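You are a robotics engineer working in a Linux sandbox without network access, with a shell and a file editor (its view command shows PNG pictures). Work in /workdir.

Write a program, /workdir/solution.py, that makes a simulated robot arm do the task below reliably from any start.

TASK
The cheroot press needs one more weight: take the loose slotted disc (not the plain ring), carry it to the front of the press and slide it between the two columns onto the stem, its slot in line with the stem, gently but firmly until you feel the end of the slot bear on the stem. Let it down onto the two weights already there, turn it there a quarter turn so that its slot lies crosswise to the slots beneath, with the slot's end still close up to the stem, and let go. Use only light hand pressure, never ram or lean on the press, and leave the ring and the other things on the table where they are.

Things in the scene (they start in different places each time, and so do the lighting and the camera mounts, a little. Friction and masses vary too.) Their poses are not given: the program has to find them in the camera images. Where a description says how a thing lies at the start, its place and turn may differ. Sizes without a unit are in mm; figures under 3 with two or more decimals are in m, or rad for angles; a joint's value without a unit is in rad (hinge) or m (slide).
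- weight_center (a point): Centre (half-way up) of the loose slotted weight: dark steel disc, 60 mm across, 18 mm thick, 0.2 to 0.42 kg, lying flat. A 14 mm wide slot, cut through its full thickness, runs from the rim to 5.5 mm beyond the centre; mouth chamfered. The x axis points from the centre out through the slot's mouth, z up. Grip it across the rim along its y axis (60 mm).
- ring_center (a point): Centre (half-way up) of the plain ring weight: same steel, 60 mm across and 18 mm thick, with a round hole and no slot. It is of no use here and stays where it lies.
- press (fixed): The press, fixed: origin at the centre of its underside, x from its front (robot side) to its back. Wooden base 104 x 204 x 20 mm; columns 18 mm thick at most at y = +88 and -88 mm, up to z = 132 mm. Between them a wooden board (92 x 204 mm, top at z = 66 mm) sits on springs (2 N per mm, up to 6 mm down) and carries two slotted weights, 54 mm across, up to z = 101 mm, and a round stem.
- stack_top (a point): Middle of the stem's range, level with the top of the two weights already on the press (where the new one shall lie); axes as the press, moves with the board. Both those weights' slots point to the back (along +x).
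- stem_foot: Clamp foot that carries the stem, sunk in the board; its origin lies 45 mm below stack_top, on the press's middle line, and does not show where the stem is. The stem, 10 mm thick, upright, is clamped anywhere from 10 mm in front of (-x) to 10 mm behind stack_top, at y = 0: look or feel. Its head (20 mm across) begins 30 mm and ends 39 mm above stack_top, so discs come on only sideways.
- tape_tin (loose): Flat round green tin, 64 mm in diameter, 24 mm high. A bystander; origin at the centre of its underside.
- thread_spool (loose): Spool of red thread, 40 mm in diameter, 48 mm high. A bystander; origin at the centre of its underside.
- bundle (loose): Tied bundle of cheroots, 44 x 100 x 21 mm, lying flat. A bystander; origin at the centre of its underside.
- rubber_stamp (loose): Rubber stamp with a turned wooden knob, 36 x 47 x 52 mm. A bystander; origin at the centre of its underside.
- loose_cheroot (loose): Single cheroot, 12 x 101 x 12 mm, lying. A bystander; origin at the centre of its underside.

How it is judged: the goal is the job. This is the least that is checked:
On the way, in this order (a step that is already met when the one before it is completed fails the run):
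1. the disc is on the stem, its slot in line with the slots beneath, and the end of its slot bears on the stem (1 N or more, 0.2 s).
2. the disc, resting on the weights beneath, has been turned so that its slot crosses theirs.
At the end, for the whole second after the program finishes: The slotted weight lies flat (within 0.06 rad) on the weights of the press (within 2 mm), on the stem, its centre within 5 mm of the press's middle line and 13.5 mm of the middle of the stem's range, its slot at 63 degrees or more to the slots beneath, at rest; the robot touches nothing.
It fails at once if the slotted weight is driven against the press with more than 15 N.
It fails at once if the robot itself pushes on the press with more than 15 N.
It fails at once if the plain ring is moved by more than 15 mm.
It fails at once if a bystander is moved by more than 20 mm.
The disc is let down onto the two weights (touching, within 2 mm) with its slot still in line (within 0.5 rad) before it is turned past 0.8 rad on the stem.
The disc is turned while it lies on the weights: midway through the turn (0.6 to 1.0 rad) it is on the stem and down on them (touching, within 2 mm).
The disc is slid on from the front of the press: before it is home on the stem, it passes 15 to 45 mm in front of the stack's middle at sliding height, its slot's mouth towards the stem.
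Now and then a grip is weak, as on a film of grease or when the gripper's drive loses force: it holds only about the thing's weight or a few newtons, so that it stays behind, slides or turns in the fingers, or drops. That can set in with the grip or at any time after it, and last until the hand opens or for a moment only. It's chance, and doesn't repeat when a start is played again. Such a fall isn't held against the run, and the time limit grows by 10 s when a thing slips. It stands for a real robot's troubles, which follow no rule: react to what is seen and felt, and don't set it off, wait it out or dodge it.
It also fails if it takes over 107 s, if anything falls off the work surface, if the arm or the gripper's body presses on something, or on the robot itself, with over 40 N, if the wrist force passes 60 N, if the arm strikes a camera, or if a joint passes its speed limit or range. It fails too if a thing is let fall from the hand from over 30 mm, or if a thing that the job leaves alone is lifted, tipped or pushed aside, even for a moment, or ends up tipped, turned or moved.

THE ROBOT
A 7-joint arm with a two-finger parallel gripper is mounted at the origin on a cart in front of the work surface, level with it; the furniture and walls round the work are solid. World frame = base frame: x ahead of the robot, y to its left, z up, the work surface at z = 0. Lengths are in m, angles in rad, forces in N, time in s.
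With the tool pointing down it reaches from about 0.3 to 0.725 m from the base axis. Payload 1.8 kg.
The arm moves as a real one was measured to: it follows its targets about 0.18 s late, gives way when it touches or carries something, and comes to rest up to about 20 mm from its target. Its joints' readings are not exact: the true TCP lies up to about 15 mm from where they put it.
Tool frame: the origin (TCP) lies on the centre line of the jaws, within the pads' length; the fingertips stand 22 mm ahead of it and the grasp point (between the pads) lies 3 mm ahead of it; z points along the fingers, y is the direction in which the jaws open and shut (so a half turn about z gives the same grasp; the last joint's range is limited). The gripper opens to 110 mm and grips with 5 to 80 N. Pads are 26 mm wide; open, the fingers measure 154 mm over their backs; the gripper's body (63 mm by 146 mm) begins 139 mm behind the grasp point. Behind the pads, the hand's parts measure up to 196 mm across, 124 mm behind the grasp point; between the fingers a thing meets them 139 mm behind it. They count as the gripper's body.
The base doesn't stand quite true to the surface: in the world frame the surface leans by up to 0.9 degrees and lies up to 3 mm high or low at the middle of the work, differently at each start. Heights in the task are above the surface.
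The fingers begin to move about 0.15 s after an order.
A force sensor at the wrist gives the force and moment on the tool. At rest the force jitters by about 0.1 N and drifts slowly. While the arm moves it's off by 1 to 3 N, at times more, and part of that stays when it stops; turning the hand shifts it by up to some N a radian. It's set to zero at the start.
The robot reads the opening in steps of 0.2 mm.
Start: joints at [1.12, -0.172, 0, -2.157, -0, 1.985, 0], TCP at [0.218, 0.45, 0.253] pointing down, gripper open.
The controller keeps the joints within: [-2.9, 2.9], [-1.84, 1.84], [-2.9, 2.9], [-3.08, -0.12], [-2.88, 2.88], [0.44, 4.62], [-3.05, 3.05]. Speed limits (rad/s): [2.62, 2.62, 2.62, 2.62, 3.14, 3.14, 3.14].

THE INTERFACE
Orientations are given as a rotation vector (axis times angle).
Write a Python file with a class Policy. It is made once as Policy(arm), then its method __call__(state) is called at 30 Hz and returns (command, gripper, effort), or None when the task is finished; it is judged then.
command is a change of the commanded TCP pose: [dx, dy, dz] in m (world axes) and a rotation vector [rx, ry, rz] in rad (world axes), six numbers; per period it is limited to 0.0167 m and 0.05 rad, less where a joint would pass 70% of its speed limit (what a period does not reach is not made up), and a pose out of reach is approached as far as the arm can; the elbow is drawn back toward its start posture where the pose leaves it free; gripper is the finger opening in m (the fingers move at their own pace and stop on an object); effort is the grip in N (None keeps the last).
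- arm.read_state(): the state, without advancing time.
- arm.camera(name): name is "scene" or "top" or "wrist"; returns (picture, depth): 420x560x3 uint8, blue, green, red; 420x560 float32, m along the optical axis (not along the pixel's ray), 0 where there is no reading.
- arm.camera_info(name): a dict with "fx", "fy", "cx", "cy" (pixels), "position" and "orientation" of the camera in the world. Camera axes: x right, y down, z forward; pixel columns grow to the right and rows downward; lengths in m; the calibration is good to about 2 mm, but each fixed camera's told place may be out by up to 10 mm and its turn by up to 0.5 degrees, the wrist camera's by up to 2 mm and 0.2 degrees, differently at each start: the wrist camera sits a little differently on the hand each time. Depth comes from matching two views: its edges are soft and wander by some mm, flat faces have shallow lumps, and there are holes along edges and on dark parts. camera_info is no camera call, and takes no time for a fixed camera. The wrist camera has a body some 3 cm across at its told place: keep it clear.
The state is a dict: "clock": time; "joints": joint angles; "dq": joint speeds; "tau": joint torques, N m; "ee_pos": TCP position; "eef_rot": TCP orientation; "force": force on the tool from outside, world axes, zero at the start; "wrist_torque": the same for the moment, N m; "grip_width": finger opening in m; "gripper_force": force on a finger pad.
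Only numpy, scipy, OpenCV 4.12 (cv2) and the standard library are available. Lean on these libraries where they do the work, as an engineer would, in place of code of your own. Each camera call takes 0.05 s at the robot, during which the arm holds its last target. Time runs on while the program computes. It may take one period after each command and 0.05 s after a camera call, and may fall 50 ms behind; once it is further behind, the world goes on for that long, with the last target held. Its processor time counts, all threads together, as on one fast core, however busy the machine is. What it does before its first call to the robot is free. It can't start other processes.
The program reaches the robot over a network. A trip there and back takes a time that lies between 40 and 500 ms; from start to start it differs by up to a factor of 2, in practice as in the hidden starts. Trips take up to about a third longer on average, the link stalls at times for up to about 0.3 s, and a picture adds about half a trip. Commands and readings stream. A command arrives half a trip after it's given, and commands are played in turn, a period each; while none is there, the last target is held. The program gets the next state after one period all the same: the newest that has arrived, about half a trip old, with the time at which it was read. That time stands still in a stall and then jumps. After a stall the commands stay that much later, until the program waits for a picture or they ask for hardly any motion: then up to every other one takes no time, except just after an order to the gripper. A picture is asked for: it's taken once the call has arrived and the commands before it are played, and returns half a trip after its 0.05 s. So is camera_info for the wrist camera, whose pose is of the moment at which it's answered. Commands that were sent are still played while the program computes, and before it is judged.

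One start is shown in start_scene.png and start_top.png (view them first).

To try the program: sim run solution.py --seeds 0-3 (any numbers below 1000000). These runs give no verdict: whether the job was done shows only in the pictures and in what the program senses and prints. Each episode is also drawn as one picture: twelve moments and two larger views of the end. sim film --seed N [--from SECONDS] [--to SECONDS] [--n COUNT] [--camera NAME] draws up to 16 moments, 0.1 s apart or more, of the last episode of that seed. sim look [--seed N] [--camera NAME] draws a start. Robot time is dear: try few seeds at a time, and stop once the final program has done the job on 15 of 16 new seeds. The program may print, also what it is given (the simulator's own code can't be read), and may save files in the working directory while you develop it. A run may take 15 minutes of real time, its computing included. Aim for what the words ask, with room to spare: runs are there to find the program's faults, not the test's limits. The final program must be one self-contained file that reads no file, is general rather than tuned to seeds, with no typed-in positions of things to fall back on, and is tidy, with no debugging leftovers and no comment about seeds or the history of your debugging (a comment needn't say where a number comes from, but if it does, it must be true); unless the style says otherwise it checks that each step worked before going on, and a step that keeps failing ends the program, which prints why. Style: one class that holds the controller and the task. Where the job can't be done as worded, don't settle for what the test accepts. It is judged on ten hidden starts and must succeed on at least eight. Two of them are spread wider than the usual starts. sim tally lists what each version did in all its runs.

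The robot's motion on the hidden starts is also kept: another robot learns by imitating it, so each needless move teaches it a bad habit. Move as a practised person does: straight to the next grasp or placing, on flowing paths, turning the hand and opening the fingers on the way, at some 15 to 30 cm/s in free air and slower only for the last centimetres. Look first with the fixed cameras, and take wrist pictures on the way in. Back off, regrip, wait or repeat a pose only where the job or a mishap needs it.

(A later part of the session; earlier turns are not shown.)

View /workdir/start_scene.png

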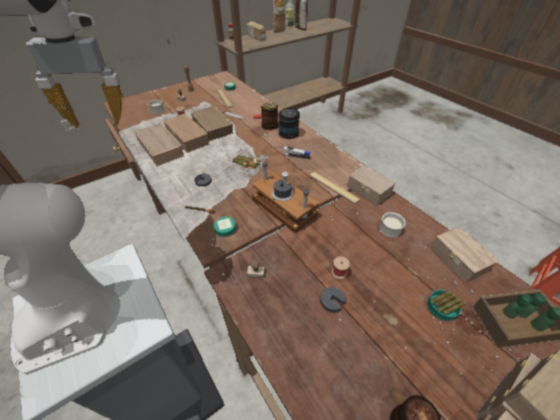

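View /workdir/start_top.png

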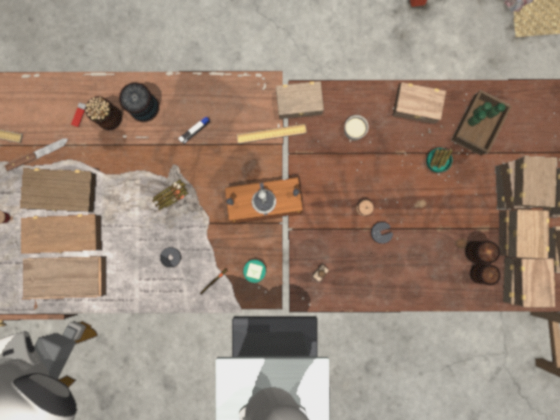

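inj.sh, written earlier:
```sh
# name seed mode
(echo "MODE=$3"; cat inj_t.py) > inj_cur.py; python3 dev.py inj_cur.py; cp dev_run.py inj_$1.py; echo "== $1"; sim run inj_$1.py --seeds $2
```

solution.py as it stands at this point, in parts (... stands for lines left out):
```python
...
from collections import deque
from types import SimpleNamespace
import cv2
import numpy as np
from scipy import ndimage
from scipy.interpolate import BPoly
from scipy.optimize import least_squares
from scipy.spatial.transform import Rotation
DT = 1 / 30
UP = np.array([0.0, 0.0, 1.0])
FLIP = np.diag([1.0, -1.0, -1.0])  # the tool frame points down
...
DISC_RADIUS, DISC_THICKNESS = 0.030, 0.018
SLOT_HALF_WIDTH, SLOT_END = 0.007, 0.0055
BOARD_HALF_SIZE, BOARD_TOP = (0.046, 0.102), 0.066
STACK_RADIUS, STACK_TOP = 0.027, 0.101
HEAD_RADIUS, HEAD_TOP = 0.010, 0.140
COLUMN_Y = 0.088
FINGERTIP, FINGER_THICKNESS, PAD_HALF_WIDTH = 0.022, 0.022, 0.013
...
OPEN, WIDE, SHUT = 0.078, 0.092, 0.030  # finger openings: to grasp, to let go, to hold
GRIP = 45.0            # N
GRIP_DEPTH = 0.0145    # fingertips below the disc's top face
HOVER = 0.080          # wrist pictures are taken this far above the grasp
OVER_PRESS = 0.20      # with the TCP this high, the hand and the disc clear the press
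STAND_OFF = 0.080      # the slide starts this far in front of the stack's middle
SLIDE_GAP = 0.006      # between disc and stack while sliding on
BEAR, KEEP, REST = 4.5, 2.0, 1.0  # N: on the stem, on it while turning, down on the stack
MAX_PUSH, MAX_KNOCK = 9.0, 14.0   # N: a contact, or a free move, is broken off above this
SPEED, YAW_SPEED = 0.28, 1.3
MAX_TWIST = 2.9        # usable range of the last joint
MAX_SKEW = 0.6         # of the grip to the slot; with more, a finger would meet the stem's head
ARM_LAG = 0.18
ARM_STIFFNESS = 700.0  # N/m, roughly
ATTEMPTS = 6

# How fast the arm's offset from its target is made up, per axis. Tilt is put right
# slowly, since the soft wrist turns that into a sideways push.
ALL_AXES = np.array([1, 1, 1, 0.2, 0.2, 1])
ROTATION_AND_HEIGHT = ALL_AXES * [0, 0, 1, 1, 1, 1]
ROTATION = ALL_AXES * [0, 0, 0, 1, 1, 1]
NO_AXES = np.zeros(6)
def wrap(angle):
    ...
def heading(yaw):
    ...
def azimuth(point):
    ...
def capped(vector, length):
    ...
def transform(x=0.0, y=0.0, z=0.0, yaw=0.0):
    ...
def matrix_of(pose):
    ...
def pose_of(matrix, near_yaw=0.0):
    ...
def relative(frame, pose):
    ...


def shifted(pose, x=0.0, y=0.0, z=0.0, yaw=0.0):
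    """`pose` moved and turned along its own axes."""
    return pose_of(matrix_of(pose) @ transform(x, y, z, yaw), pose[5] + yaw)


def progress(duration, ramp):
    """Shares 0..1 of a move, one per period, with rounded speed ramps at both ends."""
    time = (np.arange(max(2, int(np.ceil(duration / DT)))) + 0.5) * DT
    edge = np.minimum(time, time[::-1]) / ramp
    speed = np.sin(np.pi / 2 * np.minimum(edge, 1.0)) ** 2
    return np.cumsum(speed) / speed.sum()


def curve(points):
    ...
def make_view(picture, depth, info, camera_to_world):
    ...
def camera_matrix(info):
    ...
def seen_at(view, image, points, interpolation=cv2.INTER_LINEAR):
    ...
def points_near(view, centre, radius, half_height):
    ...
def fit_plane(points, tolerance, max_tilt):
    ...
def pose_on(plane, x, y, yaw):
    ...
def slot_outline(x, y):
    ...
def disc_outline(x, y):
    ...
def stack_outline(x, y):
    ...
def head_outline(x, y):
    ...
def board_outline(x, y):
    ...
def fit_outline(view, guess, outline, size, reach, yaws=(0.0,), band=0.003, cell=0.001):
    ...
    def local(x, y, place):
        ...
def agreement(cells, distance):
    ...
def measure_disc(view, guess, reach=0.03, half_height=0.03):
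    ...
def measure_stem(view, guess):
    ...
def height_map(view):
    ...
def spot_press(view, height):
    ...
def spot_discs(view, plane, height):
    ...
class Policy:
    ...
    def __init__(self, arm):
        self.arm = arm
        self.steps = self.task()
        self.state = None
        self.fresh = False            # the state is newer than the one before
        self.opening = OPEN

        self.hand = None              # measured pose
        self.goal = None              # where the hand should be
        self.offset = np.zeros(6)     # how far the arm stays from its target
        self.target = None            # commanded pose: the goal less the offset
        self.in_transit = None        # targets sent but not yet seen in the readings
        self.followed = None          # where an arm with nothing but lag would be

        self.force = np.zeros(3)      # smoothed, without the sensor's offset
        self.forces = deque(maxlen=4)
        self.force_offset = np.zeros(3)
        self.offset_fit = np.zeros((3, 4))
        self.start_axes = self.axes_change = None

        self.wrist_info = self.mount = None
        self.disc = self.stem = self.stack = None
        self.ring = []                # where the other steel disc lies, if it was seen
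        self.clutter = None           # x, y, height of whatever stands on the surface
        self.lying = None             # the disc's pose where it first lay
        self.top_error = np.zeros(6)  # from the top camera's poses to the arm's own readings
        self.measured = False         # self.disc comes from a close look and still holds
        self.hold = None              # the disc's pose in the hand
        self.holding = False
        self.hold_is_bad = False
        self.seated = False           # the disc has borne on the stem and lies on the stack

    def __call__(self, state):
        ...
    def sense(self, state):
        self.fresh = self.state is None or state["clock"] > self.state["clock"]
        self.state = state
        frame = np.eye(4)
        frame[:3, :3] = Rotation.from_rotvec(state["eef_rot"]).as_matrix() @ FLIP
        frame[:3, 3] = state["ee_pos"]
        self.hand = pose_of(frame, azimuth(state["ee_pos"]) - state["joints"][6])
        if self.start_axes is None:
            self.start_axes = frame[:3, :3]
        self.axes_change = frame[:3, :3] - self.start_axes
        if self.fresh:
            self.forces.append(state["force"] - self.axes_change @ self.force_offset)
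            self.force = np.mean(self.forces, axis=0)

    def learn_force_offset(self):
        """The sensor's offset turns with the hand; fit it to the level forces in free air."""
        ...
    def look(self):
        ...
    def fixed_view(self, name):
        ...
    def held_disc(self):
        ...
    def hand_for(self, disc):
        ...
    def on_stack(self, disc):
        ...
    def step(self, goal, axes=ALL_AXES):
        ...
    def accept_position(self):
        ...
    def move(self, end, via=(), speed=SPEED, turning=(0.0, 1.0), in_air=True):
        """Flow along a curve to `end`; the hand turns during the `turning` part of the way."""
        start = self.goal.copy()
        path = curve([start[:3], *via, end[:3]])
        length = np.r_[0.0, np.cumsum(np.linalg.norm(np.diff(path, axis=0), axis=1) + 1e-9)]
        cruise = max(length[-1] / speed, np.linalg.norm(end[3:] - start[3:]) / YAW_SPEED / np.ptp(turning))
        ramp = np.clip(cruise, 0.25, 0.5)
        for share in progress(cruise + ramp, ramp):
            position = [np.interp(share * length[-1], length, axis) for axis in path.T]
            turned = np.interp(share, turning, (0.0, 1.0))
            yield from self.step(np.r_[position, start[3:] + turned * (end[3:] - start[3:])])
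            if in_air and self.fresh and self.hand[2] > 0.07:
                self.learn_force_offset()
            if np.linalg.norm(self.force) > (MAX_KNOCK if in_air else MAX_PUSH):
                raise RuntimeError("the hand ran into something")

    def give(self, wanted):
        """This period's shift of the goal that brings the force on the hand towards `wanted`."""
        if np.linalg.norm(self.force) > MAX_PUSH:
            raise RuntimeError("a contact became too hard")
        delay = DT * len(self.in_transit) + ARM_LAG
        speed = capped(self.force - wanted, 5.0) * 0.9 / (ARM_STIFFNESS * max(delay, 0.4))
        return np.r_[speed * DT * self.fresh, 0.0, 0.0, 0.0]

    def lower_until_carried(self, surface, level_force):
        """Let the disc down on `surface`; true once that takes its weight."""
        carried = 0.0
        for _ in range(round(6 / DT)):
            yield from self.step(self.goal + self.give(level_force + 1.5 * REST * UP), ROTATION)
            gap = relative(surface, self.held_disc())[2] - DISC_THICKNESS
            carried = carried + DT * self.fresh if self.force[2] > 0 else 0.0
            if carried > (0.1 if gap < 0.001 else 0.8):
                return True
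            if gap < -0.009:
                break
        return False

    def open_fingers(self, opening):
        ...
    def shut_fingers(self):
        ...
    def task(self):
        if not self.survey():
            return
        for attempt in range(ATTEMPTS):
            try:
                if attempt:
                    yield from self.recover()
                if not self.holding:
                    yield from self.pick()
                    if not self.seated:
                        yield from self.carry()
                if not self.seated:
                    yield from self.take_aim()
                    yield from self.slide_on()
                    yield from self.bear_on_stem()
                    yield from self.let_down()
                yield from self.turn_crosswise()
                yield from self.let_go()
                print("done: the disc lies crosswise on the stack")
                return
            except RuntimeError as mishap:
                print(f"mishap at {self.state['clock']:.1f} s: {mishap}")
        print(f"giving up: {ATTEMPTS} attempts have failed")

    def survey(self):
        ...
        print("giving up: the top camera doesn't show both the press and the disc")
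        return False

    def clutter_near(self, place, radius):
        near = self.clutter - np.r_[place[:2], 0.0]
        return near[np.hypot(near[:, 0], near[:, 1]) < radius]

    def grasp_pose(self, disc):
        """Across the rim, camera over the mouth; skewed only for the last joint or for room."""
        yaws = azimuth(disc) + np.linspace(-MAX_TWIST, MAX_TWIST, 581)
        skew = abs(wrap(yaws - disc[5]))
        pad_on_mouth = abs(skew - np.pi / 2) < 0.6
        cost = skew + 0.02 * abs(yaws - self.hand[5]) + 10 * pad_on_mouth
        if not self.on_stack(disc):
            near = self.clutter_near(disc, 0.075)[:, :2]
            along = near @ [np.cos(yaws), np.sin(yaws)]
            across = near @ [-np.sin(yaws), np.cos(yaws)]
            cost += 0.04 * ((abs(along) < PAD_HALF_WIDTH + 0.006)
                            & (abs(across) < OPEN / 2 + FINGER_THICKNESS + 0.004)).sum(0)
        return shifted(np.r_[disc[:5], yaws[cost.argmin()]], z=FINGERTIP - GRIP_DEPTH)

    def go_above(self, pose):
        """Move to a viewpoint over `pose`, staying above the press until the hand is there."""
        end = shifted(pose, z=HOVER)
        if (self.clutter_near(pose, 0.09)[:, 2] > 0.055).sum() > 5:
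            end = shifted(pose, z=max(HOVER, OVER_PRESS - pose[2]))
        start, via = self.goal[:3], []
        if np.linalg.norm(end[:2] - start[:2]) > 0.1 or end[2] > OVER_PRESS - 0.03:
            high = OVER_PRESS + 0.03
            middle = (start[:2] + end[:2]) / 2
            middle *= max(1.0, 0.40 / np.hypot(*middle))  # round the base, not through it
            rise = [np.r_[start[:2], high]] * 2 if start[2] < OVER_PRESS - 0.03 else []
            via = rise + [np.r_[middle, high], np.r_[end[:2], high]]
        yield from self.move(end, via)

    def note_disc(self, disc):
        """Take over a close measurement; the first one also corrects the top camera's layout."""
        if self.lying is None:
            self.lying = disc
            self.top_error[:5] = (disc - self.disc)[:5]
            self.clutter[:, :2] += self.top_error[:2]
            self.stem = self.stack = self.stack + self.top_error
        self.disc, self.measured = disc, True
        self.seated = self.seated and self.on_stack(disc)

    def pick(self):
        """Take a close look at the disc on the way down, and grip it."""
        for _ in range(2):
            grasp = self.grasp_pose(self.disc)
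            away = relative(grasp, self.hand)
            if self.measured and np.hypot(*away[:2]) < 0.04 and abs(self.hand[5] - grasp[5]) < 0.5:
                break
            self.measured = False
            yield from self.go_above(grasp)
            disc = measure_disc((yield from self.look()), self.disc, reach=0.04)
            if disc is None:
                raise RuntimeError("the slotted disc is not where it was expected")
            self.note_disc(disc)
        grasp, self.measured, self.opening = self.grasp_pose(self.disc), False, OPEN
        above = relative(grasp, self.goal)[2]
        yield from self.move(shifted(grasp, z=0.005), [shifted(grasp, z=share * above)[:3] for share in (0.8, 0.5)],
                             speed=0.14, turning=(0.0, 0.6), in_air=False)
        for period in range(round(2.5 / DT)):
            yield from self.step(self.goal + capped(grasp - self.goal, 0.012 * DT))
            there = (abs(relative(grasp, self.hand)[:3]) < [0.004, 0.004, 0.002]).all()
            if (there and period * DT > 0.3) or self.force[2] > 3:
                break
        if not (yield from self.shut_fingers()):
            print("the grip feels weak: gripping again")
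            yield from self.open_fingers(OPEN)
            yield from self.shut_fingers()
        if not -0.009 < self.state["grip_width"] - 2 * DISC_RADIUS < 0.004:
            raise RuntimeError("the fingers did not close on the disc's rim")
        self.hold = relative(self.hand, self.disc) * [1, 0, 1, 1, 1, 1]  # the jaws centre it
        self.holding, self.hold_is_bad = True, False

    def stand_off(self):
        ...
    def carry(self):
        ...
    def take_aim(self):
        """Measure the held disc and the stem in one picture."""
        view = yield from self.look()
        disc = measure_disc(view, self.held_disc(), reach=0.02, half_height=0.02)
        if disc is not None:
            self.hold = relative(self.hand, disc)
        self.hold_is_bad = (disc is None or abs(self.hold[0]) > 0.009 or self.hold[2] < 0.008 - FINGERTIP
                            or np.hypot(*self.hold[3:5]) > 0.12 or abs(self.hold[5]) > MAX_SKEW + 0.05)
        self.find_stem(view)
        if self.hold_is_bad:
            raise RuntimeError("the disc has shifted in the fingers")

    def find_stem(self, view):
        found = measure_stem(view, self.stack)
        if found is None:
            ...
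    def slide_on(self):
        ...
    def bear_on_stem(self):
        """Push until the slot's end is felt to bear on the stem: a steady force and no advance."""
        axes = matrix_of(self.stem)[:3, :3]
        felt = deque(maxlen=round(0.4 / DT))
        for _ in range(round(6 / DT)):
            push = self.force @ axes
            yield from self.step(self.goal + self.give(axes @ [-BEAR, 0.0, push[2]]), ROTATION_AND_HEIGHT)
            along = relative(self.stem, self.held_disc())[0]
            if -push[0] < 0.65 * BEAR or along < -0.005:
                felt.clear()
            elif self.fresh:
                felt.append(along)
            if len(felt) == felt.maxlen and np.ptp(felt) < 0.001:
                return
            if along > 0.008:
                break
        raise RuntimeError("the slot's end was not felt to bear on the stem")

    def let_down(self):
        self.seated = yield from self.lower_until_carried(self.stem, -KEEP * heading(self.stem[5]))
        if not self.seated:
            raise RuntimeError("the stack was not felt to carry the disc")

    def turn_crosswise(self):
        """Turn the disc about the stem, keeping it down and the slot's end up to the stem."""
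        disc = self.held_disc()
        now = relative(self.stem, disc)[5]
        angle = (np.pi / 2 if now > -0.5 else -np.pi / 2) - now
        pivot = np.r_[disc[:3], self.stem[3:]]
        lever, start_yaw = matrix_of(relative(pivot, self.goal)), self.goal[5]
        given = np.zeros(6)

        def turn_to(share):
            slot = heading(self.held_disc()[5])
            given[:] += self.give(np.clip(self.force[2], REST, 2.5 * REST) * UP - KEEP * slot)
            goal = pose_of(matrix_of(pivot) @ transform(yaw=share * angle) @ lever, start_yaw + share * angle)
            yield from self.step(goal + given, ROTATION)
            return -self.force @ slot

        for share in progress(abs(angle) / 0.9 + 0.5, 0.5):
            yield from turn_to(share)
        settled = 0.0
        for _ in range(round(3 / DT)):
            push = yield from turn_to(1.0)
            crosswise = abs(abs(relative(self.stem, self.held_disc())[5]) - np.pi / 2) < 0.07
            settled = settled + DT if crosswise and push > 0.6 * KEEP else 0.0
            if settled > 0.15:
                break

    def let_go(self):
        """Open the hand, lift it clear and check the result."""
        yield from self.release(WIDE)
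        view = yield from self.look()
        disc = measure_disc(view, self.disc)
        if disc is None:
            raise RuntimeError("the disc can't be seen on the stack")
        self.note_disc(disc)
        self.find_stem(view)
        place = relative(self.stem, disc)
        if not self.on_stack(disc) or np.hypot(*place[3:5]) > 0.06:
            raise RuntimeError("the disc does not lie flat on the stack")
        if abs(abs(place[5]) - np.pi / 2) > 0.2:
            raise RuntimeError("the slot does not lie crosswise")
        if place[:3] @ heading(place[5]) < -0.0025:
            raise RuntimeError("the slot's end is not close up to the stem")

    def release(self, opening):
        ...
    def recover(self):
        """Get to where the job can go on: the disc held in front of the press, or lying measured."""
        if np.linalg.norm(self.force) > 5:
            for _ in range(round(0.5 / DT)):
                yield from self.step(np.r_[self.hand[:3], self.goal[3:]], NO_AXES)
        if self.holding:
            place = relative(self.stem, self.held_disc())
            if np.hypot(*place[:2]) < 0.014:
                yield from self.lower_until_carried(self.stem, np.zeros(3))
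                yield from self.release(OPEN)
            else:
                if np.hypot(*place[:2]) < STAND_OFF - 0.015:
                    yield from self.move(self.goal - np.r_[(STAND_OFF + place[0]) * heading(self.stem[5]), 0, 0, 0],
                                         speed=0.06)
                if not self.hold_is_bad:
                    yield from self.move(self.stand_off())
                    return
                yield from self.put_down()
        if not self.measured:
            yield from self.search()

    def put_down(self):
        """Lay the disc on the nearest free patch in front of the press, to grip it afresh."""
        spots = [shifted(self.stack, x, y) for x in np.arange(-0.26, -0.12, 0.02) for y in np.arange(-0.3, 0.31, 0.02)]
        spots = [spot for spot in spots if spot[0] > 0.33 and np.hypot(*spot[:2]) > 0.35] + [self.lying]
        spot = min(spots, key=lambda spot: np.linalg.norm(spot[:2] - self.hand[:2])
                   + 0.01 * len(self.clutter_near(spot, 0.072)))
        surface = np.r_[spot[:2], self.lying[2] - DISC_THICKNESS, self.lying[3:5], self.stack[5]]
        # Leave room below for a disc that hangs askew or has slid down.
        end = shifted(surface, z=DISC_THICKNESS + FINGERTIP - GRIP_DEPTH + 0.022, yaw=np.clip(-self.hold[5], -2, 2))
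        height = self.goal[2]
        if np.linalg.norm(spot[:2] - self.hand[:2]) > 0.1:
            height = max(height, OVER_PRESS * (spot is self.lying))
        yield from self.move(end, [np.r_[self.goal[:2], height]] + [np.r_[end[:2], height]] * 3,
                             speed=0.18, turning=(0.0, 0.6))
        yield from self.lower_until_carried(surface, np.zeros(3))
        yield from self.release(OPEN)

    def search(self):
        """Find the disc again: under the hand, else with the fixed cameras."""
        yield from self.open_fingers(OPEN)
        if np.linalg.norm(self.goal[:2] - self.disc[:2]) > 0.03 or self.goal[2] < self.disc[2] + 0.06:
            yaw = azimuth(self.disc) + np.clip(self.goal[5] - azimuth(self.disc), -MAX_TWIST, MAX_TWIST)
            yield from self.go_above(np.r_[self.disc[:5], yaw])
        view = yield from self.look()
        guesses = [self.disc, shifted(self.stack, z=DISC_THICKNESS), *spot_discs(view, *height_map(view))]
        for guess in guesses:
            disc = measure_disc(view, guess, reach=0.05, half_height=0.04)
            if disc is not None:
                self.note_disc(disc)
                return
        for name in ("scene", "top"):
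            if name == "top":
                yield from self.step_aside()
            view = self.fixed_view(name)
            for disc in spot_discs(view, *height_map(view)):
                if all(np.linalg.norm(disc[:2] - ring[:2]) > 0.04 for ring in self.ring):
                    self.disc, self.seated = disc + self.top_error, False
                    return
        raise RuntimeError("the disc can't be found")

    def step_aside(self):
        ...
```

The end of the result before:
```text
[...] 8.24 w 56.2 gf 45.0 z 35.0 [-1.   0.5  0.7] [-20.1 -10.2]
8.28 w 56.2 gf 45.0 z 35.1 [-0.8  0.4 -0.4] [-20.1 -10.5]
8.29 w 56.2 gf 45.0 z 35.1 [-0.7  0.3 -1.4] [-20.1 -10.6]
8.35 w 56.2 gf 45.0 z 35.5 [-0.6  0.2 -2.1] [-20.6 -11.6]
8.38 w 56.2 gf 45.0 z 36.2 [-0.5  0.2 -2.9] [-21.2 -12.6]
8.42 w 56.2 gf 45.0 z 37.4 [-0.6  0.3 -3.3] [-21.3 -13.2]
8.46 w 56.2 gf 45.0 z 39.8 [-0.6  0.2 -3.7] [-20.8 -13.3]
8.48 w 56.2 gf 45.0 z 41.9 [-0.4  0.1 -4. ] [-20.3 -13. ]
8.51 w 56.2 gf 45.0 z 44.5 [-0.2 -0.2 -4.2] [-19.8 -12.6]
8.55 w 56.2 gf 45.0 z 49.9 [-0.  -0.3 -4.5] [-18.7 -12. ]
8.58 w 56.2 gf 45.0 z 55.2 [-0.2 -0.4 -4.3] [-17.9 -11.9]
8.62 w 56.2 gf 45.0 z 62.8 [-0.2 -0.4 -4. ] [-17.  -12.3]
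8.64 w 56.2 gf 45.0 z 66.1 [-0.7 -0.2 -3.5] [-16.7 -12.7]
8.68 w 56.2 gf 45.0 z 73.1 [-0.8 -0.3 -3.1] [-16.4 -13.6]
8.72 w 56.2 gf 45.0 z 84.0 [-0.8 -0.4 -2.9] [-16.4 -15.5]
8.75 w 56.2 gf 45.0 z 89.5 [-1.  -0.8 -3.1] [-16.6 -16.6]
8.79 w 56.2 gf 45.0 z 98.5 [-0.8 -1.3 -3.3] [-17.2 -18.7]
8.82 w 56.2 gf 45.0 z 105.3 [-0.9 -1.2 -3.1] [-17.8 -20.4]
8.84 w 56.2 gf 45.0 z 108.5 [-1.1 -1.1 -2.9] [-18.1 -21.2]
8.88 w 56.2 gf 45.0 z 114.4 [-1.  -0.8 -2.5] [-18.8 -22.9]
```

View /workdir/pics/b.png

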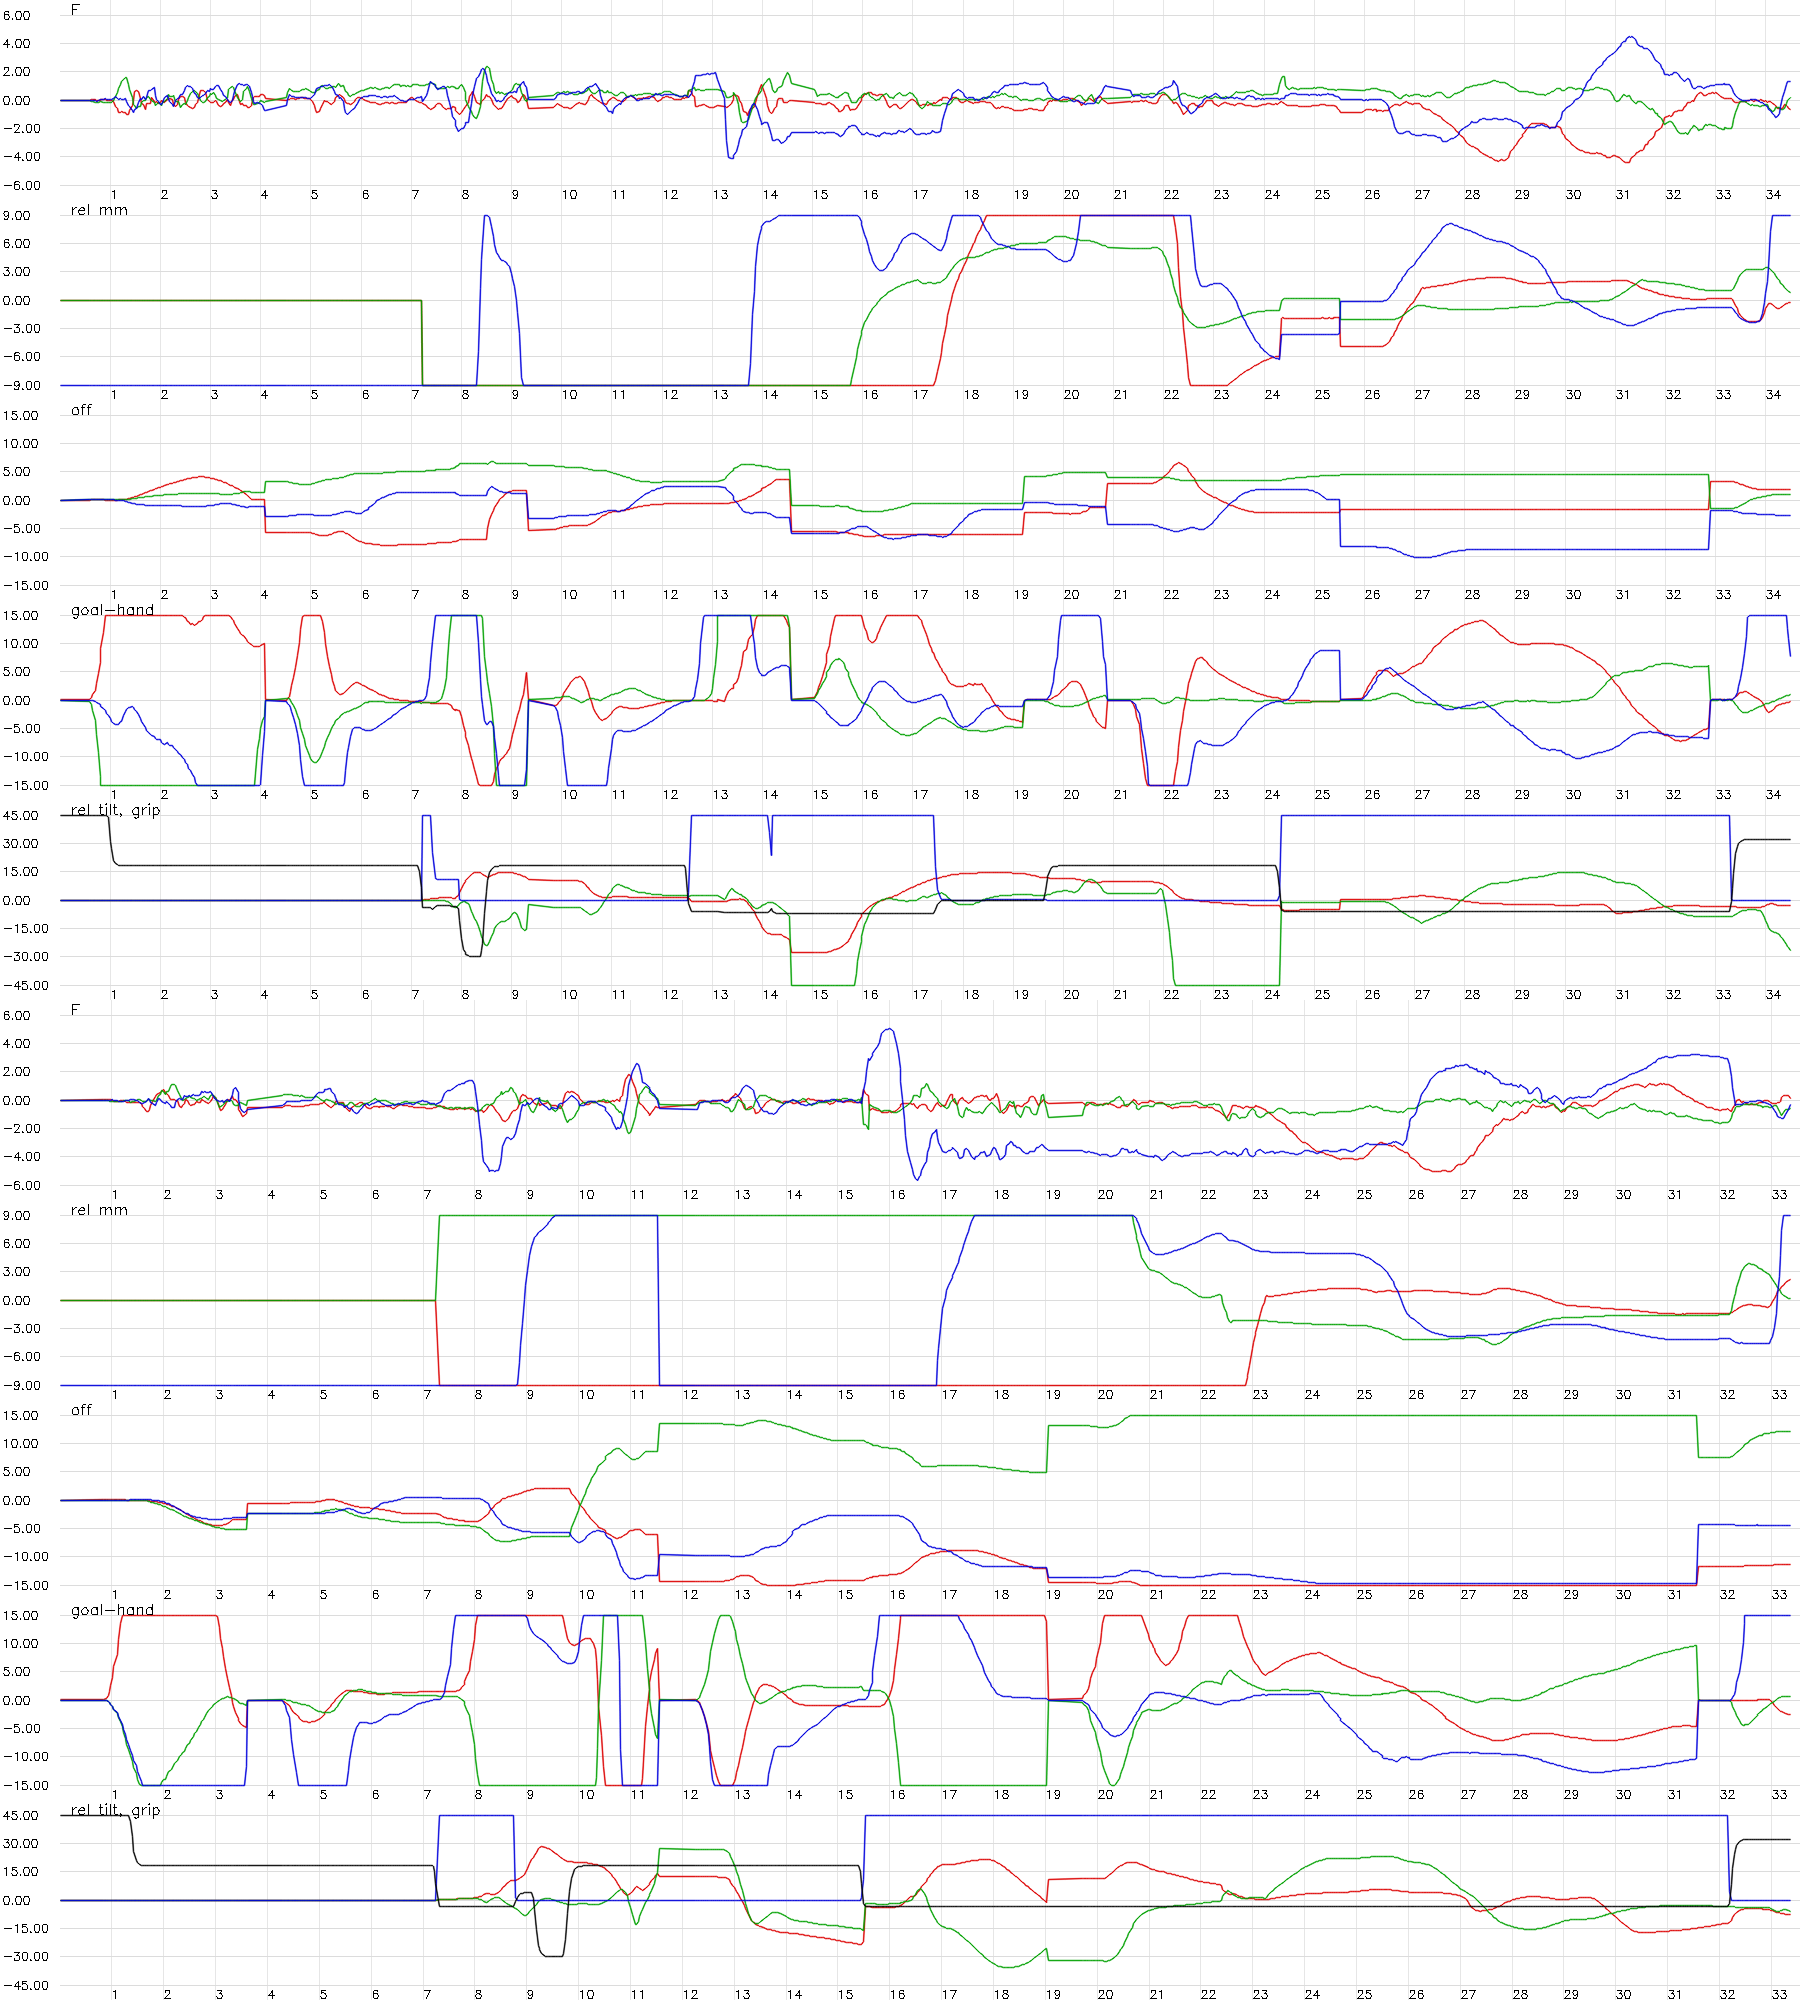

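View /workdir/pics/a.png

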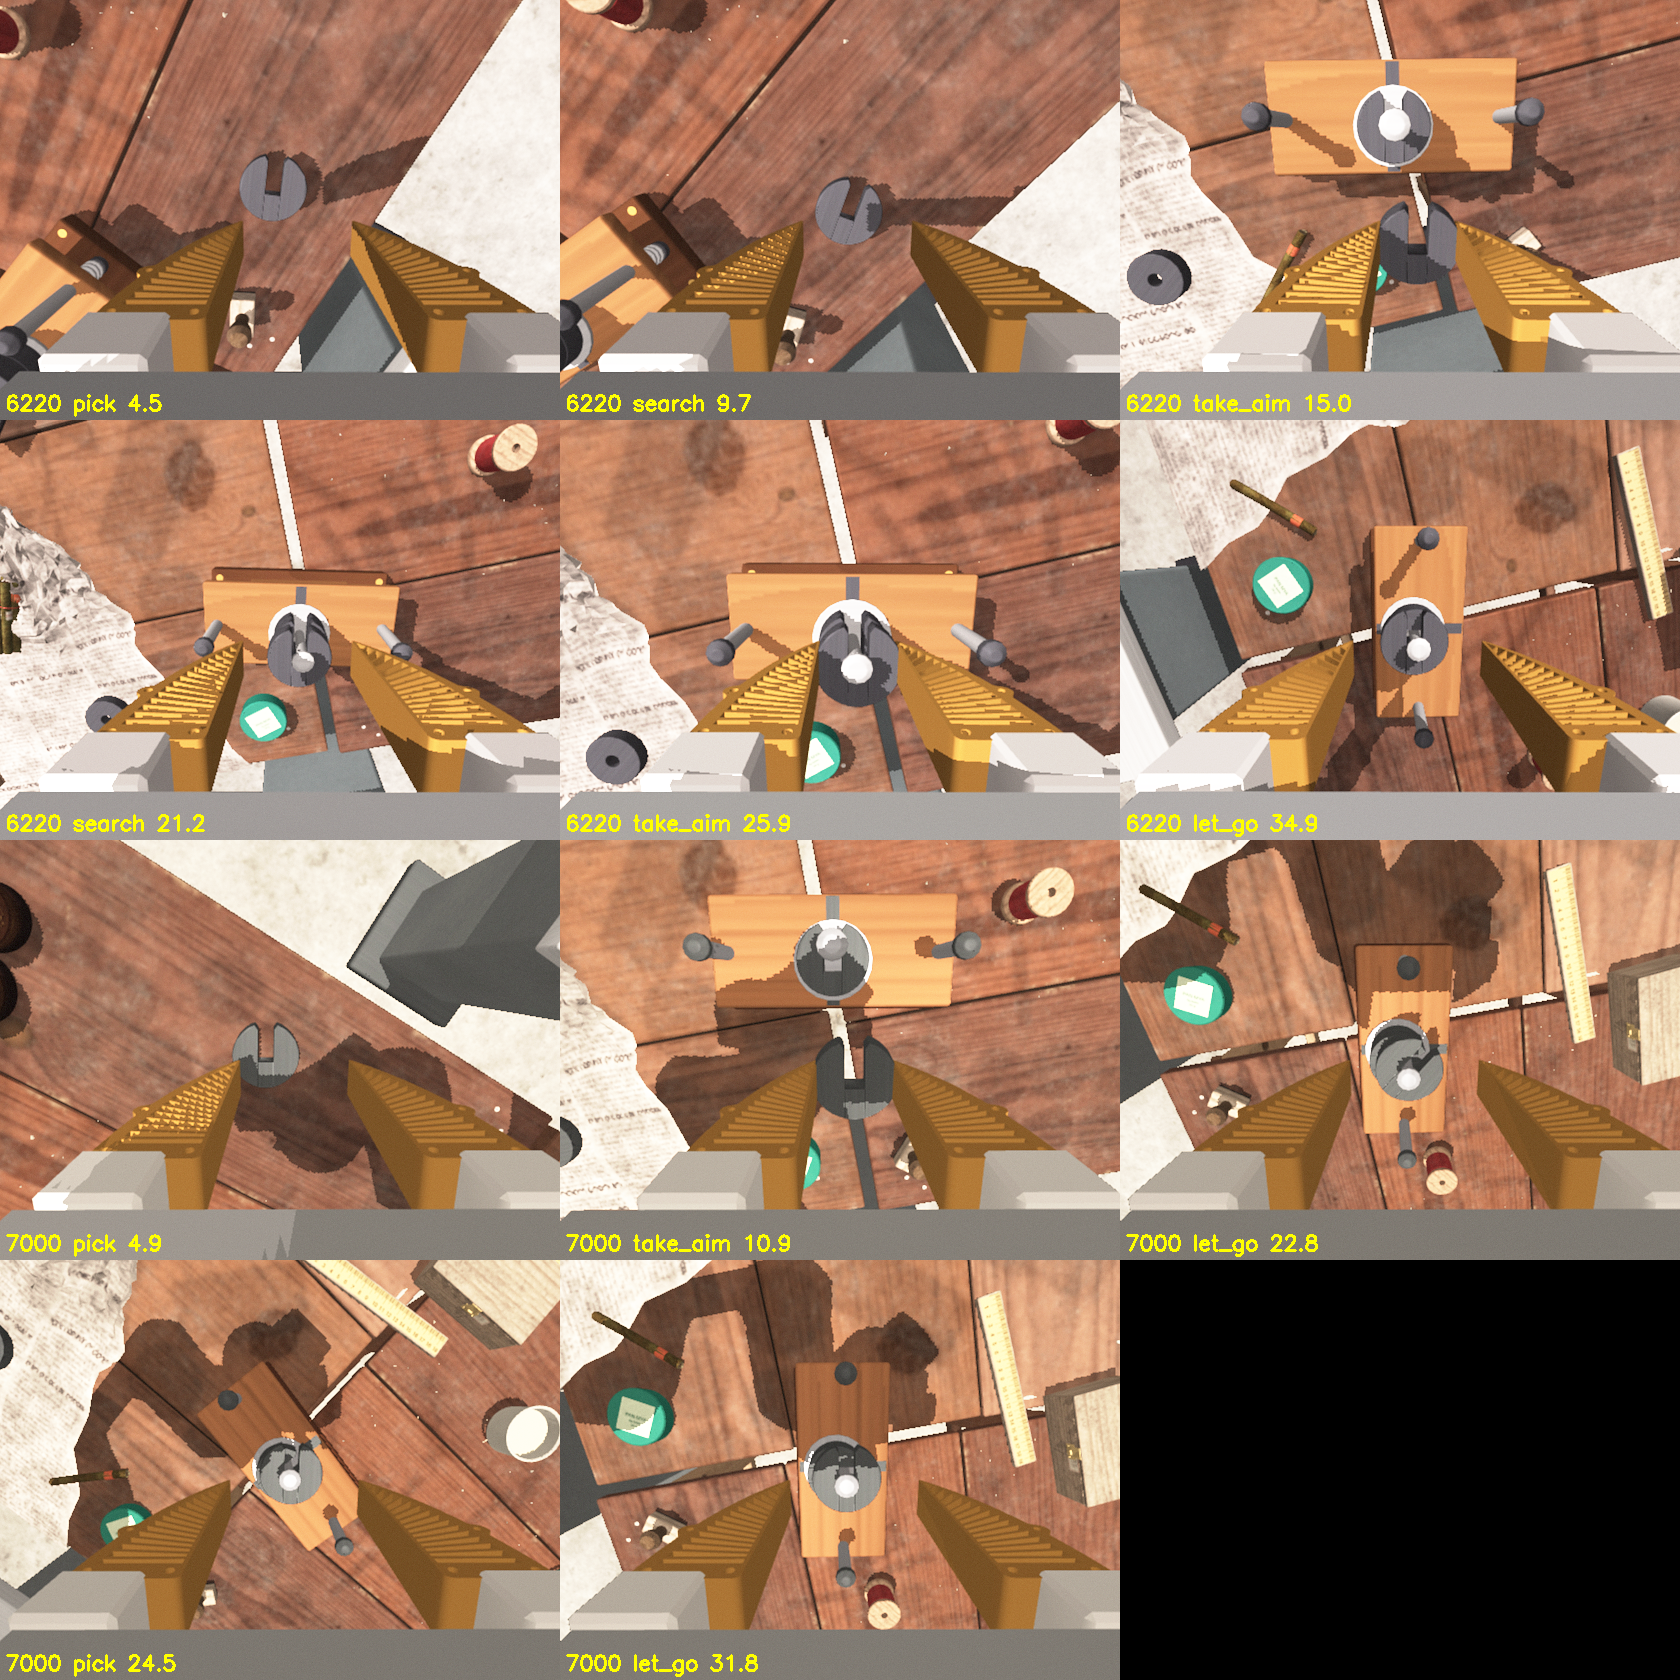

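```bash
cd /workdir; python3 - <<'E'
s=open('solution.py').read()
def rep(a,b):
    global s
    assert s.count(a)==1,a
    s=s.replace(a,b)
def between(a,b,new):
    global s
    i=s.index(a);j=s.index(b,i);s=s[:i]+new+s[j:]
rep("ATTEMPTS = 6","ATTEMPTS = 8")
rep('''        self.hold_is_bad = False
        self.seated''','''        self.hold_is_bad = False
        self.weak_for = 0.0           # how long the pads' force has been low
        self.seated''')
rep('''            self.force = np.mean(self.forces, axis=0)
''','''            self.force = np.mean(self.forces, axis=0)
            weak = self.holding and state["gripper_force"] < 0.5 * GRIP
            self.weak_for = self.weak_for + DT if weak else 0.0
''')
rep('''        cruise = max(length[-1] / speed, np.linalg.norm(end[3:] - start[3:]) / YAW_SPEED / np.ptp(turning))
''','''        twist = end[5] - azimuth(end) - start[5] + azimuth(start)
        turn = max(np.linalg.norm(end[3:] - start[3:]), 0.8 * abs(twist))
        cruise = max(length[-1] / speed, turn / YAW_SPEED / np.ptp(turning))
''')
rep('''            yield from self.step(np.r_[position, start[3:] + turned * (end[3:] - start[3:])])
''','''            goal = np.r_[position, start[3:] + turned * (end[3:] - start[3:])]
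            yield from self.step(within_twist(goal, MAX_TWIST + 0.05))
''')
rep('''                raise RuntimeError("the hand ran into something")
''','''                raise RuntimeError("the hand ran into something")
            if in_air and self.weak_for > 0.25 and not self.hold_is_bad:
                self.hold_is_bad = True
                raise RuntimeError("the grip has gone weak")
''')
rep('''def progress(''','''def within_twist(pose, limit):
    """`pose` with its yaw kept to what the last joint can give."""
    return np.r_[pose[:5], azimuth(pose) + np.clip(pose[5] - azimuth(pose), -limit, limit)]


def progress(''')
rep('''    def lower_until_carried(self, surface, level_force):''','''    def lower_until_carried(self, surface):''')
rep("self.give(level_force + 1.5 * REST * UP)","self.give(1.2 * REST * UP)")
rep("self.lower_until_carried(self.stem, -KEEP * heading(self.stem[5]))","self.lower_until_carried(self.stem)")
rep("self.lower_until_carried(self.stem, np.zeros(3))","self.lower_until_carried(self.stem)")
rep("self.lower_until_carried(surface, np.zeros(3))","self.lower_until_carried(surface)")
between('''                if not self.holding:
                    yield from self.pick()''','''                yield from self.let_go()''','''                if not self.holding:
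                    yield from self.pick()
                    if not self.seated:
                        yield from self.carry()
                if self.seated:  # gripped again where it lay on the stem
                    yield from self.turn_crosswise()
                    yield from self.bear_on_stem()
                else:
                    yield from self.take_aim()
                    yield from self.slide_on()
                    yield from self.bear_on_stem()
                    yield from self.let_down()
                    yield from self.turn_crosswise()
''')
rep('''    def grasp_pose(self''','''    def clear_height(self, places):
        """The TCP height at which the fingertips just pass over all that stands near these places."""
        tallest = [np.sort(np.r_[np.zeros(5), self.clutter_near(place, 0.09)[:, 2]])[-5] for place in places]
        return max(tallest) + self.top_error[2] + FINGERTIP

    def grasp_pose(self''')
between('    def go_above(','    def note_disc','''    def go_above(self, pose):
        """Move to a viewpoint over `pose`, passing well above whatever is on the way."""
        end = shifted(pose, z=HOVER)
        end[2] = max(end[2], self.clear_height([end]) + 0.03)
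        start = self.goal[:3]
        middle = (start + end[:3]) / 2
        if abs(azimuth(start) - azimuth(end)) > 0.6:
            middle[:2] *= max(1.0, 0.40 / np.hypot(*middle[:2]))  # round the base, not through it
        clear = self.clear_height(curve([start, middle, end[:3]])[::7])
        high = clear + (0.03 if np.linalg.norm(end[:2] - start[:2]) < 0.1 else 0.065)
        rise = [np.r_[start[:2], high]] * 2 if start[2] < clear + 0.02 else []
        yield from self.move(end, rise + [np.r_[point[:2], max(point[2], high)] for point in (middle, end)])

''')
between('''            away = relative(grasp, self.hand)''','''            self.measured = False
            yield from self.go_above''','''            if self.measured and np.hypot(*relative(grasp, self.hand)[:2]) < 0.06:
                break
''')
rep('''        above = relative(grasp, self.goal)[2]
''','''        if abs(grasp[5] - self.goal[5]) > 0.5:
            yield from self.move(np.r_[self.goal[:3], grasp[3:]])
        above = relative(grasp, self.goal)[2]
''')
rep("if not -0.009 < self","if not -0.010 < self")
rep('''                            or np.hypot(*self.hold[3:5]) > 0.12''','''                            or np.hypot(*self.hold[3:5]) > 0.15''')
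rep('''            raise RuntimeError("the disc has shifted in the fingers")
''','''            raise RuntimeError("the disc has shifted in the fingers")
        if self.state["gripper_force"] < 0.5 * GRIP:
            self.hold_is_bad = True
            raise RuntimeError("the grip has gone weak")
''')
between('''        axes = matrix_of(self.stem)[:3, :3]
        felt''','''                felt.clear()''','''        slot = heading(self.held_disc()[5])
        felt = deque(maxlen=round(0.4 / DT))
        for _ in range(round(6 / DT)):
            upward = self.resting_force() if self.seated else self.force[2]
            yield from self.step(self.goal + self.give(upward * UP - BEAR * slot),
                                 ROTATION if self.seated else ROTATION_AND_HEIGHT)
            along = (self.held_disc() - self.stem)[:3] @ slot
            if -self.force @ slot < 0.65 * BEAR or along < -0.005:
''')
rep('''    def let_down(self):
''','''    def resting_force(self):
        """The upward force to aim for while the disc lies on the stack."""
        return np.clip(self.force[2], REST, 2 * REST)

    def let_down(self):
''')
between('        def turn_to(share):','    def let_go','''        shares = progress(abs(angle) / 0.9 + 0.5, 0.5)
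        for period, share in enumerate(np.r_[shares, np.ones(round(1.5 / DT))]):
            disc = self.held_disc()
            slot = heading(disc[5])
            turning = period < len(shares)
            crosswise = abs(abs(relative(self.stem, disc)[5]) - np.pi / 2) < 0.07
            if not turning and crosswise and -self.force @ slot > 0.6 * KEEP:
                return
            if np.linalg.norm(disc[:3] - pivot[:3]) > 0.012:
                raise RuntimeError("the hand has strayed from the stem: the disc slips in the fingers")
            given += self.give(self.resting_force() * UP - (KEEP if turning else 1.5 * KEEP) * slot)
            goal = pose_of(matrix_of(pivot) @ transform(yaw=share * angle) @ lever, start_yaw + share * angle)
            yield from self.step(goal + given, ROTATION)

''')
rep('''        given = np.zeros(6)

''','''        given = np.zeros(6)
''')
between('''            place = relative(self.stem, self.held_disc())
            if np.hypot(*place[:2]) < 0.014''','''                if not self.hold_is_bad''','''            place = relative(self.stem, self.held_disc())
            if self.seated:
                yield from self.release(OPEN)
            elif abs(place[1]) < 0.014 and -0.014 < place[0] < 0.03:
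                yield from self.lower_until_carried(self.stem)
                yield from self.release(OPEN)
            else:
                if np.hypot(*place[:2]) < STAND_OFF - 0.015:
                    back = (STAND_OFF + place[0]) * heading(self.stem[5])
                    yield from self.move(self.goal - np.r_[back, 0, 0, 0], speed=0.06, in_air=False)
''')
between('''        if np.linalg.norm(self.goal[:2] - self.disc[:2]) > 0.03 or''','''        view = yield from self.look()
        guesses''','''        if (np.linalg.norm(self.goal[:2] - self.disc[:2]) > 0.03
                or self.goal[2] < max(self.disc[2] + 0.06, self.clear_height([self.goal]) + 0.01)):
            yield from self.go_above(within_twist(np.r_[self.disc[:5], self.goal[5]], MAX_TWIST))
''')
rep('''        height = self.goal[2]
        if np.linalg.norm(spot[:2] - self.hand[:2]) > 0.1:
            height = max(height, OVER_PRESS * (spot is self.lying))
''','''        height = max(self.goal[2], end[2])
''')
rep('''        spots = [spot for spot in spots if spot[0] > 0.33 and np.hypot(*spot[:2]) > 0.35] + [self.lying]
''','''        spots = [spot for spot in spots if spot[0] > 0.33 and np.hypot(*spot[:2]) > 0.35]
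        if np.linalg.norm(self.lying[:2] - self.goal[:2]) < 0.15 or not spots:
            spots.append(self.lying)
''')
rep("np.linalg.norm(spot[:2] - self.hand[:2])\n","np.linalg.norm(spot[:2] - self.goal[:2])\n")
rep('''"""Lay the disc on the nearest free patch in front of the press, to grip it afresh."""''','''"""Lay the disc on the nearest free patch, to grip it afresh."""''')
rep('''self.move(end, [np.r_[self.goal[:2], height]] + [np.r_[end[:2], height]] * 3,
                             speed=0.18, turning=(0.0, 0.6))''','''self.move(end, [np.r_[end[:2], height]] * 4, speed=0.18, turning=(0.0, 0.6))''')
open('solution.py','w').write(s)
E
bash inj.sh a 12 "('slide_on',lambda s,t,r:r[0]>-.062,.064,.3)"
bash inj.sh b 13 "('carry',lambda s,t,r:t>.8,.0568,9)"
bash inj.sh c 14 "('carry',lambda s,t,r:t>1.5,.064,.3)"
bash inj.sh d 15 "('turn_crosswise',lambda s,t,r:t>.1,.061,9)"
```

```text
== a
seed 12: ran (33.89 s, 0.52 s of it while the program computed)
  peaks (forces smoothed over 0.04 s; joint_speed as a share of its limit): {'wrist_N': 5.65, 'joint_speed': 0.45}
  printed:
    pick 6.3 hold [   0.    0.   -8.   -1.  -11. -344.] w 0.0562 F [-1.9 -0.4  1. ] tr 7
    aim 8.7 hold [  -1.    0.   -8.   -1.   -8. -324.] stem [-3.3 -0.1] F [ 0.1 -1.7 -3.3]
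    INJECT 10.0
    mishap at 10.8 s: the disc slipped out of the fingers
    found 12.5 [ 0.4241  0.0694  0.0213 -0.0801  0.028   4.3307] True
    pick 18.3 hold [ -1.   0.  -8.  -1.   2. -51.] w 0.0562 F [0.4 0.5 0.8] tr 7
    aim 21.0 hold [ -3.   0.  -9.  32.  78. -38.] stem [-3.1  0.1] F [ 0.4 -0.1 -3.2]
    slide_on 23.9 [-5.7  1.5 22.6  9.  -7.1 -8. ] Fmax 3.6
    bear_on_stem 25.2 [ 2.6  1.8 22.3  0.1 12.1  0.1] Fmax 4.9
    let_down 27.2 [ 1.7  1.9 14.4 -1.9  5.8  8.7] Fmax 5.4
    turn_crosswise 30.3 [   0.5   -0.2   14.9   -2.4  -20.6 1563.1] Fmax 4.8
    END 32.4 [   1.3    1.    18.    -0.5   -2.5 1584.2]
    done: the disc lies crosswise on the stack
    log 8400
seed 12 drawn, picture: /workdir/pics/film_22_12.png
1 run
== b
seed 13: ran (35.75 s, 0.44 s of it while the program computed)
  peaks (forces smoothed over 0.04 s; joint_speed as a share of its limit): {'wrist_N': 7.48, 'joint_speed': 0.38}
  printed:
    pick 7.3 hold [ -3.  -0.  -8. -11.  13.   4.] w 0.0561 F [0.6 0.2 0.7] tr 7
    INJECT 8.1
    mishap at 8.9 s: the grip has gone weak
    found 16.6 [ 0.427   0.152   0.0274 -0.008  -0.0257  6.1591] True
    pick 19.8 hold [ -1.   0. -13.   3.   1.   7.] w 0.0557 F [-0.2  0.2  4.5] tr 7
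    aim 21.9 hold [  0.  -2. -13.  11.   5.  18.] stem [-8.8  0.1] F [ 0.9 -1.5 -2.6]
    slide_on 24.7 [-11.3  -2.4  23.8 -11.   -3.7   2.5] Fmax 3.1
    bear_on_stem 26.2 [  3.4  -3.6  21.6 -14.8  15.    2.3] Fmax 4.6
    let_down 28.3 [ 2.3 -3.4 15.  -7.4 10.2 -0.4] Fmax 5.3
    turn_crosswise 32.1 [   3.3   -1.    14.6    5.6   -3.1 1613.2] Fmax 3.8
    END 34.2 [   1.5    0.4   18.     2.7    0.7 1594.6]
    done: the disc lies crosswise on the stack
    log 6600
seed 13 drawn, picture: /workdir/pics/film_23_13.png
1 run
== c
seed 14: ran (42.74 s, 0.64 s of it while the program computed)
  peaks (forces smoothed over 0.04 s; joint_speed as a share of its limit): {'wrist_N': 4.48, 'joint_speed': 0.4}
  printed:
    pick 6.0 hold [ -1.   0.  -7.  -2.   7. 496.] w 0.0561 F [ 0.8 -0.3 -0.2] tr 8
    INJECT 7.5
    mishap at 8.2 s: the grip has gone weak
    mishap at 8.3 s: the disc slipped out of the fingers
    found 10.2 [ 0.586   0.082   0.0254 -0.0156 -0.0333  1.0552] True
    pick 15.4 hold [  -1.   -0.   -8.   -8.    0. -285.] w 0.0561 F [-0.5 -0.1  0.6] tr 8
    mishap at 17.6 s: the disc has shifted in the fingers
    found 25.0 [ 0.5659 -0.057   0.0269 -0.0186 -0.0515  0.1845] True
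    pick 27.8 hold [ 0.  0. -8.  0. -9. -5.] w 0.0562 F [-0.5 -0.7 -0.2] tr 8
    aim 29.5 hold [  0.  -1.  -8.   1.  11. -35.] stem [ 2.7 -0.1] F [ 0.1 -0.2 -0.9]
    slide_on 32.1 [-7.7 -2.2 23.4 -4.  -1.3  8.7] Fmax 2.9
    bear_on_stem 33.9 [ 3.6 -2.6 22.9  0.9 21.2 11.2] Fmax 4.4
    let_down 36.1 [ 3.1 -2.1 19.7 -3.4  2.3  0.7] Fmax 4.6
    turn_crosswise 39.1 [   3.8    0.    20.9    2.6   -8.6 1552.1] Fmax 2.3
    END 41.2 [   0.8    0.8   17.8   -1.7   -0.7 1539.7]
    done: the disc lies crosswise on the stack
    log 9360
seed 14 drawn, picture: /workdir/pics/film_24_14.png
1 run
== d
seed 15: ran (25.99 s, 0.26 s of it while the program computed)
  peaks (forces smoothed over 0.04 s; joint_speed as a share of its limit): {'wrist_N': 5.12, 'joint_speed': 0.29}
  printed:
    pick 8.6 hold [ 1. -0. -7.  0. -4. 17.] w 0.0562 F [-0.2 -0.1  0.3] tr 11
    aim 11.8 hold [ 1.  1. -8. -1. -4. 29.] stem [1.6 0.3] F [ 0.1  1.2 -3. ]
    slide_on 14.5 [-10.3  -0.1  23.7   0.9   0.   -2.9] Fmax 3.2
    bear_on_stem 16.2 [  2.3  -0.6  22.7 -13.3  18.1   4. ] Fmax 4.4
    let_down 18.3 [  1.5  -0.2  15.3 -13.1  10.2   3. ] Fmax 5.1
    INJECT 18.4
    turn_crosswise 22.1 [  -0.6    8.4   13.3   15.4   -5.1 1575.7] Fmax 2.8
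    END 24.4 [   1.7    0.5   18.    -0.3   -1.3 1417.8]
    done: the disc lies crosswise on the stack
    log 6440
seed 15 drawn, picture: /workdir/pics/film_25_15.png
1 run
```

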